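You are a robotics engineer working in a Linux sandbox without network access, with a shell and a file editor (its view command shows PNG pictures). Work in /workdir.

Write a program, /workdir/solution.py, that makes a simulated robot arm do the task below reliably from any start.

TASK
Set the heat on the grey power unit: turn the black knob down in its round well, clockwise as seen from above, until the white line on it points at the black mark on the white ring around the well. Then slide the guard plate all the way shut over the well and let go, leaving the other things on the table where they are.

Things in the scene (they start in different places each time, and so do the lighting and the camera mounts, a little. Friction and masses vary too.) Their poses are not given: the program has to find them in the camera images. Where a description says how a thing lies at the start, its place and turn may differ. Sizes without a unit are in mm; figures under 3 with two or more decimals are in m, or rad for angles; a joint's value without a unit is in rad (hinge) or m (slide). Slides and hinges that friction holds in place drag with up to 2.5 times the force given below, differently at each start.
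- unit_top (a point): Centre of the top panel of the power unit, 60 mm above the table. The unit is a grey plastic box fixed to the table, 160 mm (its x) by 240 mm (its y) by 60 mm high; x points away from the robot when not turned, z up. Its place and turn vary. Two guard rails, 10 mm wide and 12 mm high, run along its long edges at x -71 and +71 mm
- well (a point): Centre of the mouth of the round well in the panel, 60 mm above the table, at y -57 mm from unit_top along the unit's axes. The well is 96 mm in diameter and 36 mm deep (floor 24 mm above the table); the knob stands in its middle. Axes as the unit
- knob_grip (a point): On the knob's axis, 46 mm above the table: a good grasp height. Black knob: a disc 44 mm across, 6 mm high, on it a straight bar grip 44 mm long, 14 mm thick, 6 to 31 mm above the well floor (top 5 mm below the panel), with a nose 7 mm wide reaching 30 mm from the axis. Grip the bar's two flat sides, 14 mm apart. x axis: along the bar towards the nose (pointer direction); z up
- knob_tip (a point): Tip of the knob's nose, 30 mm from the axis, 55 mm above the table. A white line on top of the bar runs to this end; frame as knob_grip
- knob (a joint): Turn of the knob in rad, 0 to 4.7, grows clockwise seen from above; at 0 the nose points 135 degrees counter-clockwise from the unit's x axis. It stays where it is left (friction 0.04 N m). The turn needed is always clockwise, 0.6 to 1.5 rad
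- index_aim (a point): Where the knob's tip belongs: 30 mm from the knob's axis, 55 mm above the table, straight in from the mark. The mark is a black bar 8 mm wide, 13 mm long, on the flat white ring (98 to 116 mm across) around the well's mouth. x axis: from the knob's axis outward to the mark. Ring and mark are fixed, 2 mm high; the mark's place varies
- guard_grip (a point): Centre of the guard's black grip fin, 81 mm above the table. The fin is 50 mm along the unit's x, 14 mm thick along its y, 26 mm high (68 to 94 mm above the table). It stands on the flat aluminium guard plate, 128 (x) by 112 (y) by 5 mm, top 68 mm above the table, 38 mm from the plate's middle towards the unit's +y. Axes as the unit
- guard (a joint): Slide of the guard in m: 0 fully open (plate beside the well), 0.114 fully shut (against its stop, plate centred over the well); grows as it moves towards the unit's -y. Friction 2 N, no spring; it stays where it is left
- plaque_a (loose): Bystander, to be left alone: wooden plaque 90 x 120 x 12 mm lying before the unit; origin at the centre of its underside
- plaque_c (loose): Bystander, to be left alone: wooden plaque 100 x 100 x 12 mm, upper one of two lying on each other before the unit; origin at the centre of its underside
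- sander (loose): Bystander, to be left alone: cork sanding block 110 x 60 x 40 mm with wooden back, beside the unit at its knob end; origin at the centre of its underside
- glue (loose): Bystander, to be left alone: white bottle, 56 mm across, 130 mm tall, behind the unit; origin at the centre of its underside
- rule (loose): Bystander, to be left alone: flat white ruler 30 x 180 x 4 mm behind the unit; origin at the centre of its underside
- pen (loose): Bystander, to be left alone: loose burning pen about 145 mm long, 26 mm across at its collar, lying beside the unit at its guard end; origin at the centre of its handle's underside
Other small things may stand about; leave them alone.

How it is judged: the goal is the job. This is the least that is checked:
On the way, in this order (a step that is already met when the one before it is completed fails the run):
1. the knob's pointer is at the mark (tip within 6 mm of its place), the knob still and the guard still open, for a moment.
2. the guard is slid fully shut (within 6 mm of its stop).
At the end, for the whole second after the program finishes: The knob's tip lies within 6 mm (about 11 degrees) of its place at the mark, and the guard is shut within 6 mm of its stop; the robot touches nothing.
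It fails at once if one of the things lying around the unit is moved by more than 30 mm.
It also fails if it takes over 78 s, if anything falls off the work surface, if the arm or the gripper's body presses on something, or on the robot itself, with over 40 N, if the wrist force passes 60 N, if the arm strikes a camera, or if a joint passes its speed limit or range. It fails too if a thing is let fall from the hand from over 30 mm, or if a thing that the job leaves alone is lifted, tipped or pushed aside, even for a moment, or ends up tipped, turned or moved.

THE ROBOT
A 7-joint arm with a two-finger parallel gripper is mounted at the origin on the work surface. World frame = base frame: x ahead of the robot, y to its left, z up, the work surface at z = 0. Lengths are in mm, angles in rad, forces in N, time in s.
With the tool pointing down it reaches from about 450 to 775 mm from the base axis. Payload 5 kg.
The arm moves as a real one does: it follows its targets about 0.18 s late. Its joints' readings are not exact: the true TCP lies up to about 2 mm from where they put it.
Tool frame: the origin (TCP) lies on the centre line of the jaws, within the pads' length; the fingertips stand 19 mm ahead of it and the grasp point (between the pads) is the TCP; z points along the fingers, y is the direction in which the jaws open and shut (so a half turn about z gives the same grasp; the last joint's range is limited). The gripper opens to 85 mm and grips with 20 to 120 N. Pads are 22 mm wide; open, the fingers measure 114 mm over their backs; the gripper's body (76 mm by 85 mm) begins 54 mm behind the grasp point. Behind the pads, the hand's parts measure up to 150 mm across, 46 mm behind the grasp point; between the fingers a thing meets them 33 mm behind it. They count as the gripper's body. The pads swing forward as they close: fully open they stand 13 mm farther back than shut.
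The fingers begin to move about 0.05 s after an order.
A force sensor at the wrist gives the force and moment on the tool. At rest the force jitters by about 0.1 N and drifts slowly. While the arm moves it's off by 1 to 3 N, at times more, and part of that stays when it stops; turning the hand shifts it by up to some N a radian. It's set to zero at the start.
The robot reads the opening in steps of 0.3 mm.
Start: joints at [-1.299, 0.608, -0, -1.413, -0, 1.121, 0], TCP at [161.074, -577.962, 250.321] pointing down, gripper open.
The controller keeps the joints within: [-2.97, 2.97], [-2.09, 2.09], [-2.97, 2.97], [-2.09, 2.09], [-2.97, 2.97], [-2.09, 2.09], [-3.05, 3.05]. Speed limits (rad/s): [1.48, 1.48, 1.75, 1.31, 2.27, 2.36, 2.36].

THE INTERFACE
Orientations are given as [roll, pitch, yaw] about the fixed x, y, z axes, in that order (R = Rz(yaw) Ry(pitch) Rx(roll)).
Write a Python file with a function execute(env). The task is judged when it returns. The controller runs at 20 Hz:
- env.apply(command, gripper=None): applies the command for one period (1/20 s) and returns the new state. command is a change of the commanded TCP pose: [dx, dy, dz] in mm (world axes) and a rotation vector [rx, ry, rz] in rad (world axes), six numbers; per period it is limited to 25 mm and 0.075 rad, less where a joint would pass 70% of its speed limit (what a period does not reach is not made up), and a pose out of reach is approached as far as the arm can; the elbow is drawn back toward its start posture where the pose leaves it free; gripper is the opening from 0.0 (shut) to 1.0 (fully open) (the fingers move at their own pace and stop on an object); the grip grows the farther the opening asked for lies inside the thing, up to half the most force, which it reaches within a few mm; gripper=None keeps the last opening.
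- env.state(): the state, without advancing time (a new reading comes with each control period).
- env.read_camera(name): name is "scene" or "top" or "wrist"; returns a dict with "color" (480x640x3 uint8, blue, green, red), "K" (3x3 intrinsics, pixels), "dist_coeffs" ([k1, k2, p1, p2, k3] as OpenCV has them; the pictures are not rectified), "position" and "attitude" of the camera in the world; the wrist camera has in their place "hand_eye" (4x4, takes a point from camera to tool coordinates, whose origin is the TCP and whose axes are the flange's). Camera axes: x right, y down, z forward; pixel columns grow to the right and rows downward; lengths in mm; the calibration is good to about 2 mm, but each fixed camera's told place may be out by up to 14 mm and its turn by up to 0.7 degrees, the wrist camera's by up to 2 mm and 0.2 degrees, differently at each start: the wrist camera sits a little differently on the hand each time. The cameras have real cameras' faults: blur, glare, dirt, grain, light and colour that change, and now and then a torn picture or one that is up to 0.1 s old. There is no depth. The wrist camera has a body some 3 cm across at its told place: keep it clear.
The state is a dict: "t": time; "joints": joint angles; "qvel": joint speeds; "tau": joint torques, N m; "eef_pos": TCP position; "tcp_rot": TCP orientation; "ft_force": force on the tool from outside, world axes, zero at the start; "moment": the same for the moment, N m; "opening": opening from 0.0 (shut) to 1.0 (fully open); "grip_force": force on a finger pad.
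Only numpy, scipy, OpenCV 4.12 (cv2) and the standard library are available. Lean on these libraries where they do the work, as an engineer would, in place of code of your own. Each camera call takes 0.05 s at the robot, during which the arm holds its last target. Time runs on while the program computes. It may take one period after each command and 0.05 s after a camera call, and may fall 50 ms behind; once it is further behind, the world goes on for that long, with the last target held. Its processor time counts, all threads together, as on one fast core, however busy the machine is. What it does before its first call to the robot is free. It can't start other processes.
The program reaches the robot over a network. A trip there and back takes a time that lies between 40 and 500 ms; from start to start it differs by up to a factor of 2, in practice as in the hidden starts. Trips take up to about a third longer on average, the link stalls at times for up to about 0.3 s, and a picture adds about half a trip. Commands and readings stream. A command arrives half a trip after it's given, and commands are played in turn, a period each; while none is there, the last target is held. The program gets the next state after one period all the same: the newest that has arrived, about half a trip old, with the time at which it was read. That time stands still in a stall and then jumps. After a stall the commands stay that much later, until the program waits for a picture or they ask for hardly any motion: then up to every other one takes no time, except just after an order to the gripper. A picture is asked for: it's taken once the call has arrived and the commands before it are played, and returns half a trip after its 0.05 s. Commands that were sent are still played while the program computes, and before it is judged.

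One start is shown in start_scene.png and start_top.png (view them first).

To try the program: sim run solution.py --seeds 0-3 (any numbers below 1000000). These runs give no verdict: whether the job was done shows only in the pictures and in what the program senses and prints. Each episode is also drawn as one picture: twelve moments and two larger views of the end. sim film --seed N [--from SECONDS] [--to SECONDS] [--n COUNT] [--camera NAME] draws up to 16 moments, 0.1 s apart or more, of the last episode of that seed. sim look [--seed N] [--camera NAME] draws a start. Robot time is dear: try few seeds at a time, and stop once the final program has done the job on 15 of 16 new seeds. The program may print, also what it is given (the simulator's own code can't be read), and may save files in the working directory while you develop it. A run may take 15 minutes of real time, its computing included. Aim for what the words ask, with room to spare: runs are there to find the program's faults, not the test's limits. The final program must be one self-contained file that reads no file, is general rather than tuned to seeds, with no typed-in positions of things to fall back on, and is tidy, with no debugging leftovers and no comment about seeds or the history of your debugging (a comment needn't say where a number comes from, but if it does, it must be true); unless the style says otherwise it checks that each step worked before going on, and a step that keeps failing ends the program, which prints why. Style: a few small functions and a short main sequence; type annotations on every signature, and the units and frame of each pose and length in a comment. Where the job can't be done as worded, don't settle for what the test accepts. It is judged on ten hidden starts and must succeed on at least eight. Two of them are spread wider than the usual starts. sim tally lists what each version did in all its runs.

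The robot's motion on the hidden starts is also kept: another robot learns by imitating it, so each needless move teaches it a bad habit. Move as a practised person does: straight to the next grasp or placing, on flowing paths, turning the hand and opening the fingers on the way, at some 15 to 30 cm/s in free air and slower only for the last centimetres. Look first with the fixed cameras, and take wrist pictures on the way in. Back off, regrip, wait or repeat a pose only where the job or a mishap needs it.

View /workdir/start_scene.png

View /workdir/start_top.png

```bash
cd /workdir; ls -la; sim --help; sim run --help; sim look --help; sim film --help; python3 -V; nproc
```

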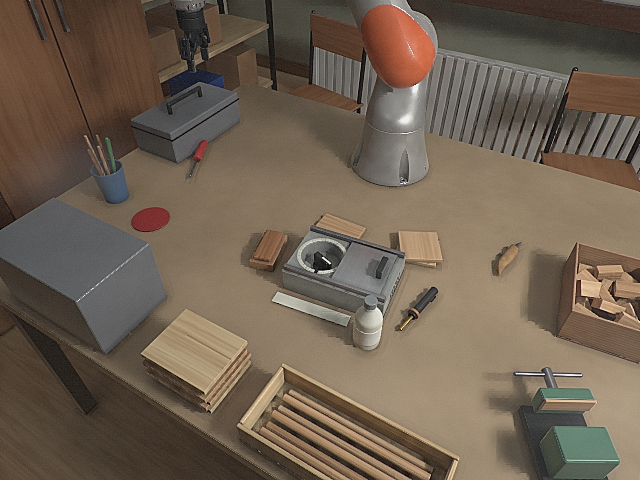

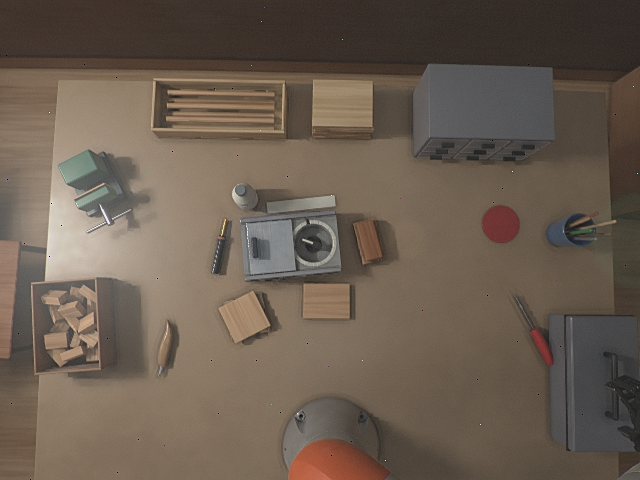

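```text
total 912
drwxr-xr-x  3 agent agent   4096 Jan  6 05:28 .
drwxr-xr-x 23 root  root    4096 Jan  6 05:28 ..
drwxr-xr-x  2 agent agent   4096 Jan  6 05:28 pics
-rw-r--r--  1 agent agent 514817 Jan  1  1970 start_scene.png
-rw-r--r--  1 agent agent 403865 Jan  1  1970 start_top.png
usage: sim [-h] {run,look,film,tally} ...

positional arguments:
  {run,look,film,tally}

options:
  -h, --help            show this help message and exit
usage: sim run [-h] [--seeds SEEDS] [--film] program

positional arguments:
  program

options:
  -h, --help     show this help message and exit
  --seeds SEEDS
  --film
usage: sim look [-h] [--seed SEED] [--camera CAMERA]

options:
  -h, --help       show this help message and exit
  --seed SEED
  --camera CAMERA
usage: sim film [-h] [--seed SEED] [--from START] [--to STOP] [--n N]
                [--camera CAMERA]

options:
  -h, --help       show this help message and exit
  --seed SEED
  --from START
  --to STOP
  --n N
  --camera CAMERA
Python 3.13.15
4
```

```bash
cd /workdir; mkdir -p data; cat > grab.py <<'E'
import numpy as np, pickle, time, os
def execute(env):
    s=env.state(); print(s)
    d={'s':s}
    for n in ('top','scene','wrist'):
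        d[n]=env.read_camera(n); print(n,{k:v for k,v in d[n].items() if k!='color'}, env.state()['t'])
    pickle.dump(d,open(f'/workdir/data/g{time.time_ns()}.pkl','wb'))
E
time sim run grab.py --seeds 0-1; ls data pics; for s in 2 3 4 5; do sim look --seed $s --camera top; done
```

```text
seed 0: ran (1.83 s)
  peaks (forces smoothed over 0.04 s; joint_speed as a share of its limit): {'wrist_N': 0.03, 'joint_speed': 0.0}
  printed:
    {'t': 0.0, 'joints': array([-1.29900373e+00,  6.07798063e-01,  7.06259170e-06, -1.41319821e+00,
            1.74357645e-09,  1.12058961e+00,  7.03768682e-06]), 'qvel': array([-2.92829874e-03, -1.02106499e-03, -2.30199472e-03, -9.71724202e-06,
            1.45277170e-03,  3.97405719e-03,  4.02327336e-04]), 'tau': array([-1.65920631e-02, -5.81578242e+01, -4.96040957e-01,  2.39380842e+01,
           -6.48532747e-01, -3.60773853e-03,  1.56618037e-02]), 'eef_pos': array([ 161.07673774, -577.965647  ,  250.32290044]), 'tcp_rot': array([-3.14158862e+00, -6.76284955e-06, -1.29900497e+00]), 'ft_force': array([0., 0., 0.]), 'moment': array([-0.00141999, -0.0009185 , -0.0021359 ]), 'grip_force': 0.0, 'opening': 0.9985128805620607}
    top {'K': array([[463.11333333,   0.        , 319.70666667],
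           [  0.        , 462.91333333, 245.06      ],
           [  0.        ,   0.        ,   1.        ]]), 'dist_coeffs': array([-7.390e-03, -5.318e-02, -5.800e-04,  2.000e-05,  3.621e-02]), 'position': array([ 392.58205844,   38.37624208, 1215.27135176]), 'attitude': array([-3.05138382e+00, -1.41593716e-03, -1.58382965e+00])} 0.1333
    scene {'K': array([[461.06      ,   0.        , 322.1       ],
           [  0.        , 460.91333333, 239.18666667],
           [  0.        ,   0.        ,   1.        ]]), 'dist_coeffs': array([ 7.630e-03, -4.988e-02, -9.000e-05, -4.700e-04,  3.309e-02]), 'position': array([1164.94122999,  411.49296083,  843.2387839 ]), 'attitude': array([-2.34927383, -0.01364665,  2.06302397])} 0.3167
    wrist {'K': array([[432.4,   0. , 320.5],
           [  0. , 432.2, 239.9],
           [  0. ,   0. ,   1. ]]), 'dist_coeffs': array([-0.028 ,  0.0185,  0.    ,  0.    ,  0.    ]), 'hand_eye': array([[ 7.29717904e-04, -9.58485507e-01, -2.85140317e-01,
             7.24455525e+01],
           [ 9.99999596e-01,  5.49864537e-04,  7.10809407e-04,
            -4.04079669e+00],
           [-5.24511966e-04, -2.85140721e-01,  9.58485521e-01,
            -1.23457387e+02],
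           [ 0.00000000e+00,  0.00000000e+00,  0.00000000e+00,
             1.00000000e+00]])} 0.4917
seed 1: ran (1.76 s)
  peaks (forces smoothed over 0.04 s; joint_speed as a share of its limit): {'wrist_N': 0.03, 'joint_speed': 0.0}
  printed:
    {'t': 0.0, 'joints': array([-1.29899925e+00,  6.07802164e-01,  8.21715954e-07, -1.41320267e+00,
            1.26589444e-06,  1.12060145e+00, -1.80760593e-06]), 'qvel': array([-2.50766996e-03,  4.71815037e-05,  3.18592463e-03,  2.47870198e-03,
            1.81384228e-03,  1.79066545e-03,  1.22641578e-03]), 'tau': array([-1.43056474e-02, -5.81408111e+01, -4.87862137e-01,  2.39583364e+01,
           -6.33377690e-01,  2.92648532e-03,  1.53954243e-02]), 'eef_pos': array([ 161.07473879, -577.9601901 ,  250.31883555]), 'tcp_rot': array([-3.14159104e+00,  1.36295467e-05, -1.29899732e+00]), 'ft_force': array([0., 0., 0.]), 'moment': array([ 0.00210772, -0.00482237,  0.00142675]), 'grip_force': 0.0, 'opening': 0.9985128805620607}
    top {'K': array([[463.11333333,   0.        , 319.70666667],
           [  0.        , 462.91333333, 245.06      ],
           [  0.        ,   0.        ,   1.        ]]), 'dist_coeffs': array([-7.390e-03, -5.318e-02, -5.800e-04,  2.000e-05,  3.621e-02]), 'position': array([ 365.18182471,   51.96866495, 1229.97879232]), 'attitude': array([-3.04121749,  0.0080279 , -1.59062287])} 0.1167
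    scene {'K': array([[461.06      ,   0.        , 322.1       ],
           [  0.        , 460.91333333, 239.18666667],
           [  0.        ,   0.        ,   1.        ]]), 'dist_coeffs': array([ 7.630e-03, -4.988e-02, -9.000e-05, -4.700e-04,  3.309e-02]), 'position': array([1171.19557229,  392.41597416,  797.20252605]), 'attitude': array([-2.34034363, -0.00924703,  2.03110189])} 0.2667
    wrist {'K': array([[432.4,   0. , 320.5],
           [  0. , 432.2, 239.9],
           [  0. ,   0. ,   1. ]]), 'dist_coeffs': array([-0.028 ,  0.0185,  0.    ,  0.    ,  0.    ]), 'hand_eye': array([[ 7.29717904e-04, -9.58485507e-01, -2.85140317e-01,
             7.24456005e+01],
           [ 9.99999596e-01,  5.49864537e-04,  7.10809407e-04,
            -4.04110101e+00],
           [-5.24511966e-04, -2.85140721e-01,  9.58485521e-01,
            -1.23457815e+02],
           [ 0.00000000e+00,  0.00000000e+00,  0.00000000e+00,
             1.00000000e+00]])} 0.425
2 run
data:
g1799213363745879511.pkl
g1799213363824366667.pkl

pics:
picture: /workdir/pics/look_1.png
picture: /workdir/pics/look_2.png
picture: /workdir/pics/look_3.png
picture: /workdir/pics/look_4.png

real	0m4.101s
user	0m0.024s
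sys	0m0.008s
```

```bash
cd /workdir; for s in 6 7 8 9 10 11 12 13; do sim look --seed $s --camera top; done; python3 -c "
import cv2,numpy as np
ims=[cv2.imread(f'pics/look_{i}.png') for i in range(1,13)]
print(ims[0].shape)
cv2.imwrite('m.png',np.vstack([np.hstack([i[100:400,120:520] for i in ims[r*4:r*4+4]]) for r in range(3)]))"
```

View /workdir/m.png

```text
picture: /workdir/pics/look_5.png
picture: /workdir/pics/look_6.png
picture: /workdir/pics/look_7.png
picture: /workdir/pics/look_8.png
picture: /workdir/pics/look_9.png
picture: /workdir/pics/look_10.png
picture: /workdir/pics/look_11.png
picture: /workdir/pics/look_12.png
(480, 640, 3)
```

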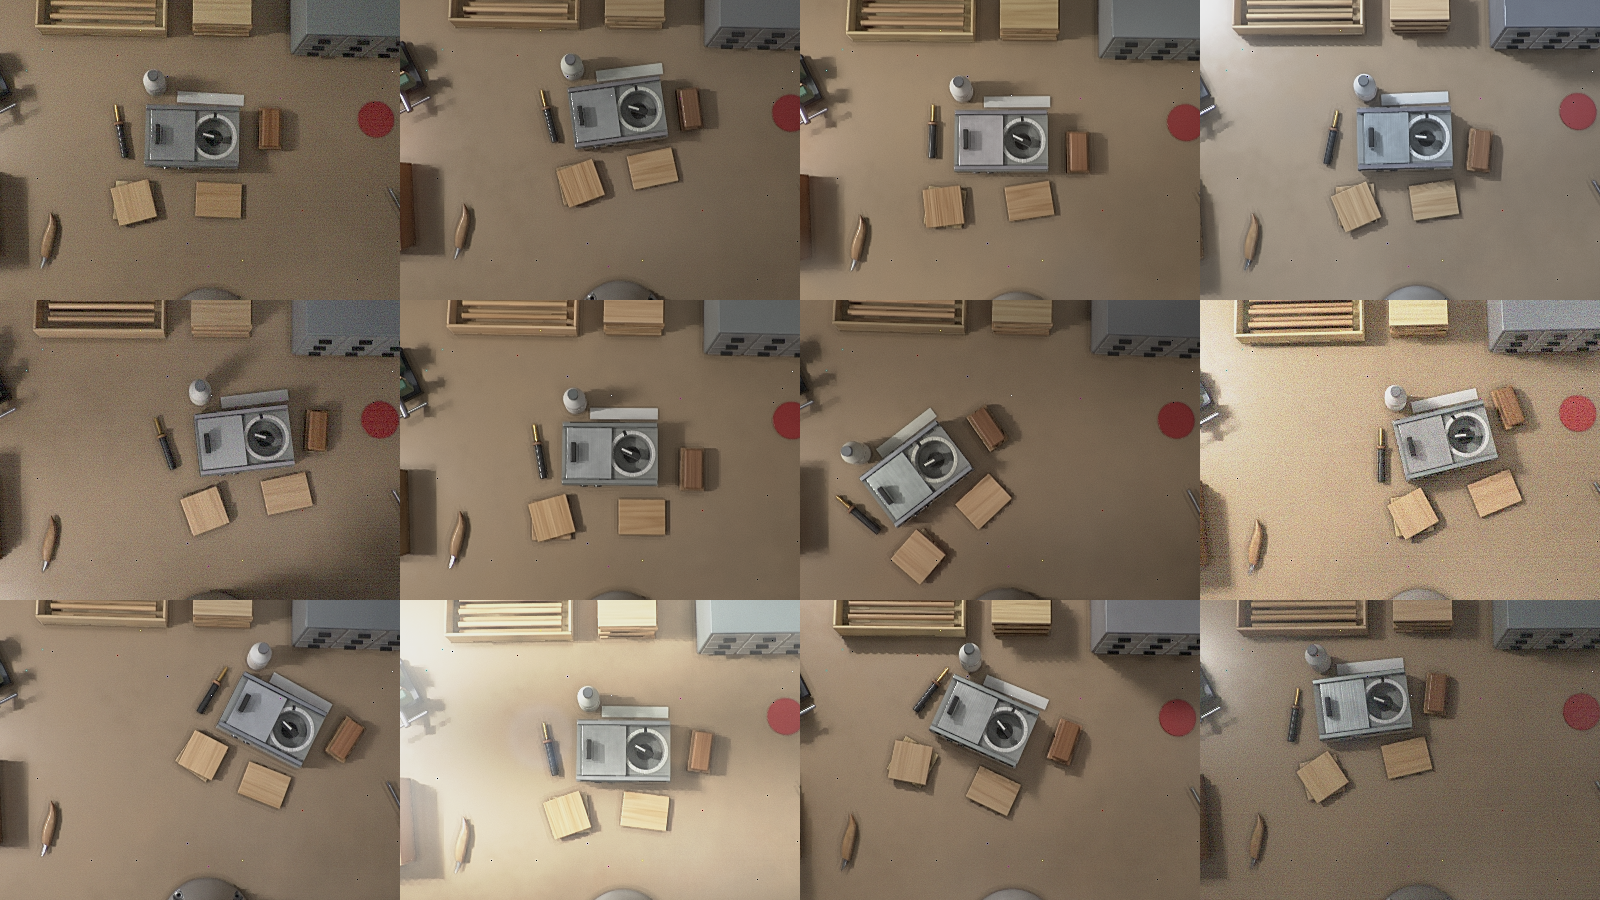

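```bash
cd /workdir; cat > t1.py <<'E'
import cv2,numpy as np,pickle,glob
from scipy.spatial.transform import Rotation as R
out=[]
for f in sorted(glob.glob('data/g*.pkl')):
    d=pickle.load(open(f,'rb'))
    row=[]
    for n in('top','scene'):
        c=d[n];Rm=R.from_euler('xyz',c['attitude']).as_matrix()
        X,Y=np.meshgrid(np.arange(750,400,-.6),np.arange(230,-200,-.6),indexing='ij')
        P=(np.stack([X,Y,0*X+62],-1).reshape(-1,3)-c['position'])@Rm
        uv=cv2.projectPoints(P,np.zeros(3),np.zeros(3),c['K'],c['dist_coeffs'])[0].reshape(*X.shape,2).astype('f4')
        row.append(cv2.remap(c['color'],uv,None,cv2.INTER_CUBIC))
    out.append(np.hstack(row))
cv2.imwrite('m.png',np.vstack(out));cv2.imwrite('w.png',d['wrist']['color'])
E
python3 t1.py
```

View /workdir/m.png

View /workdir/w.png

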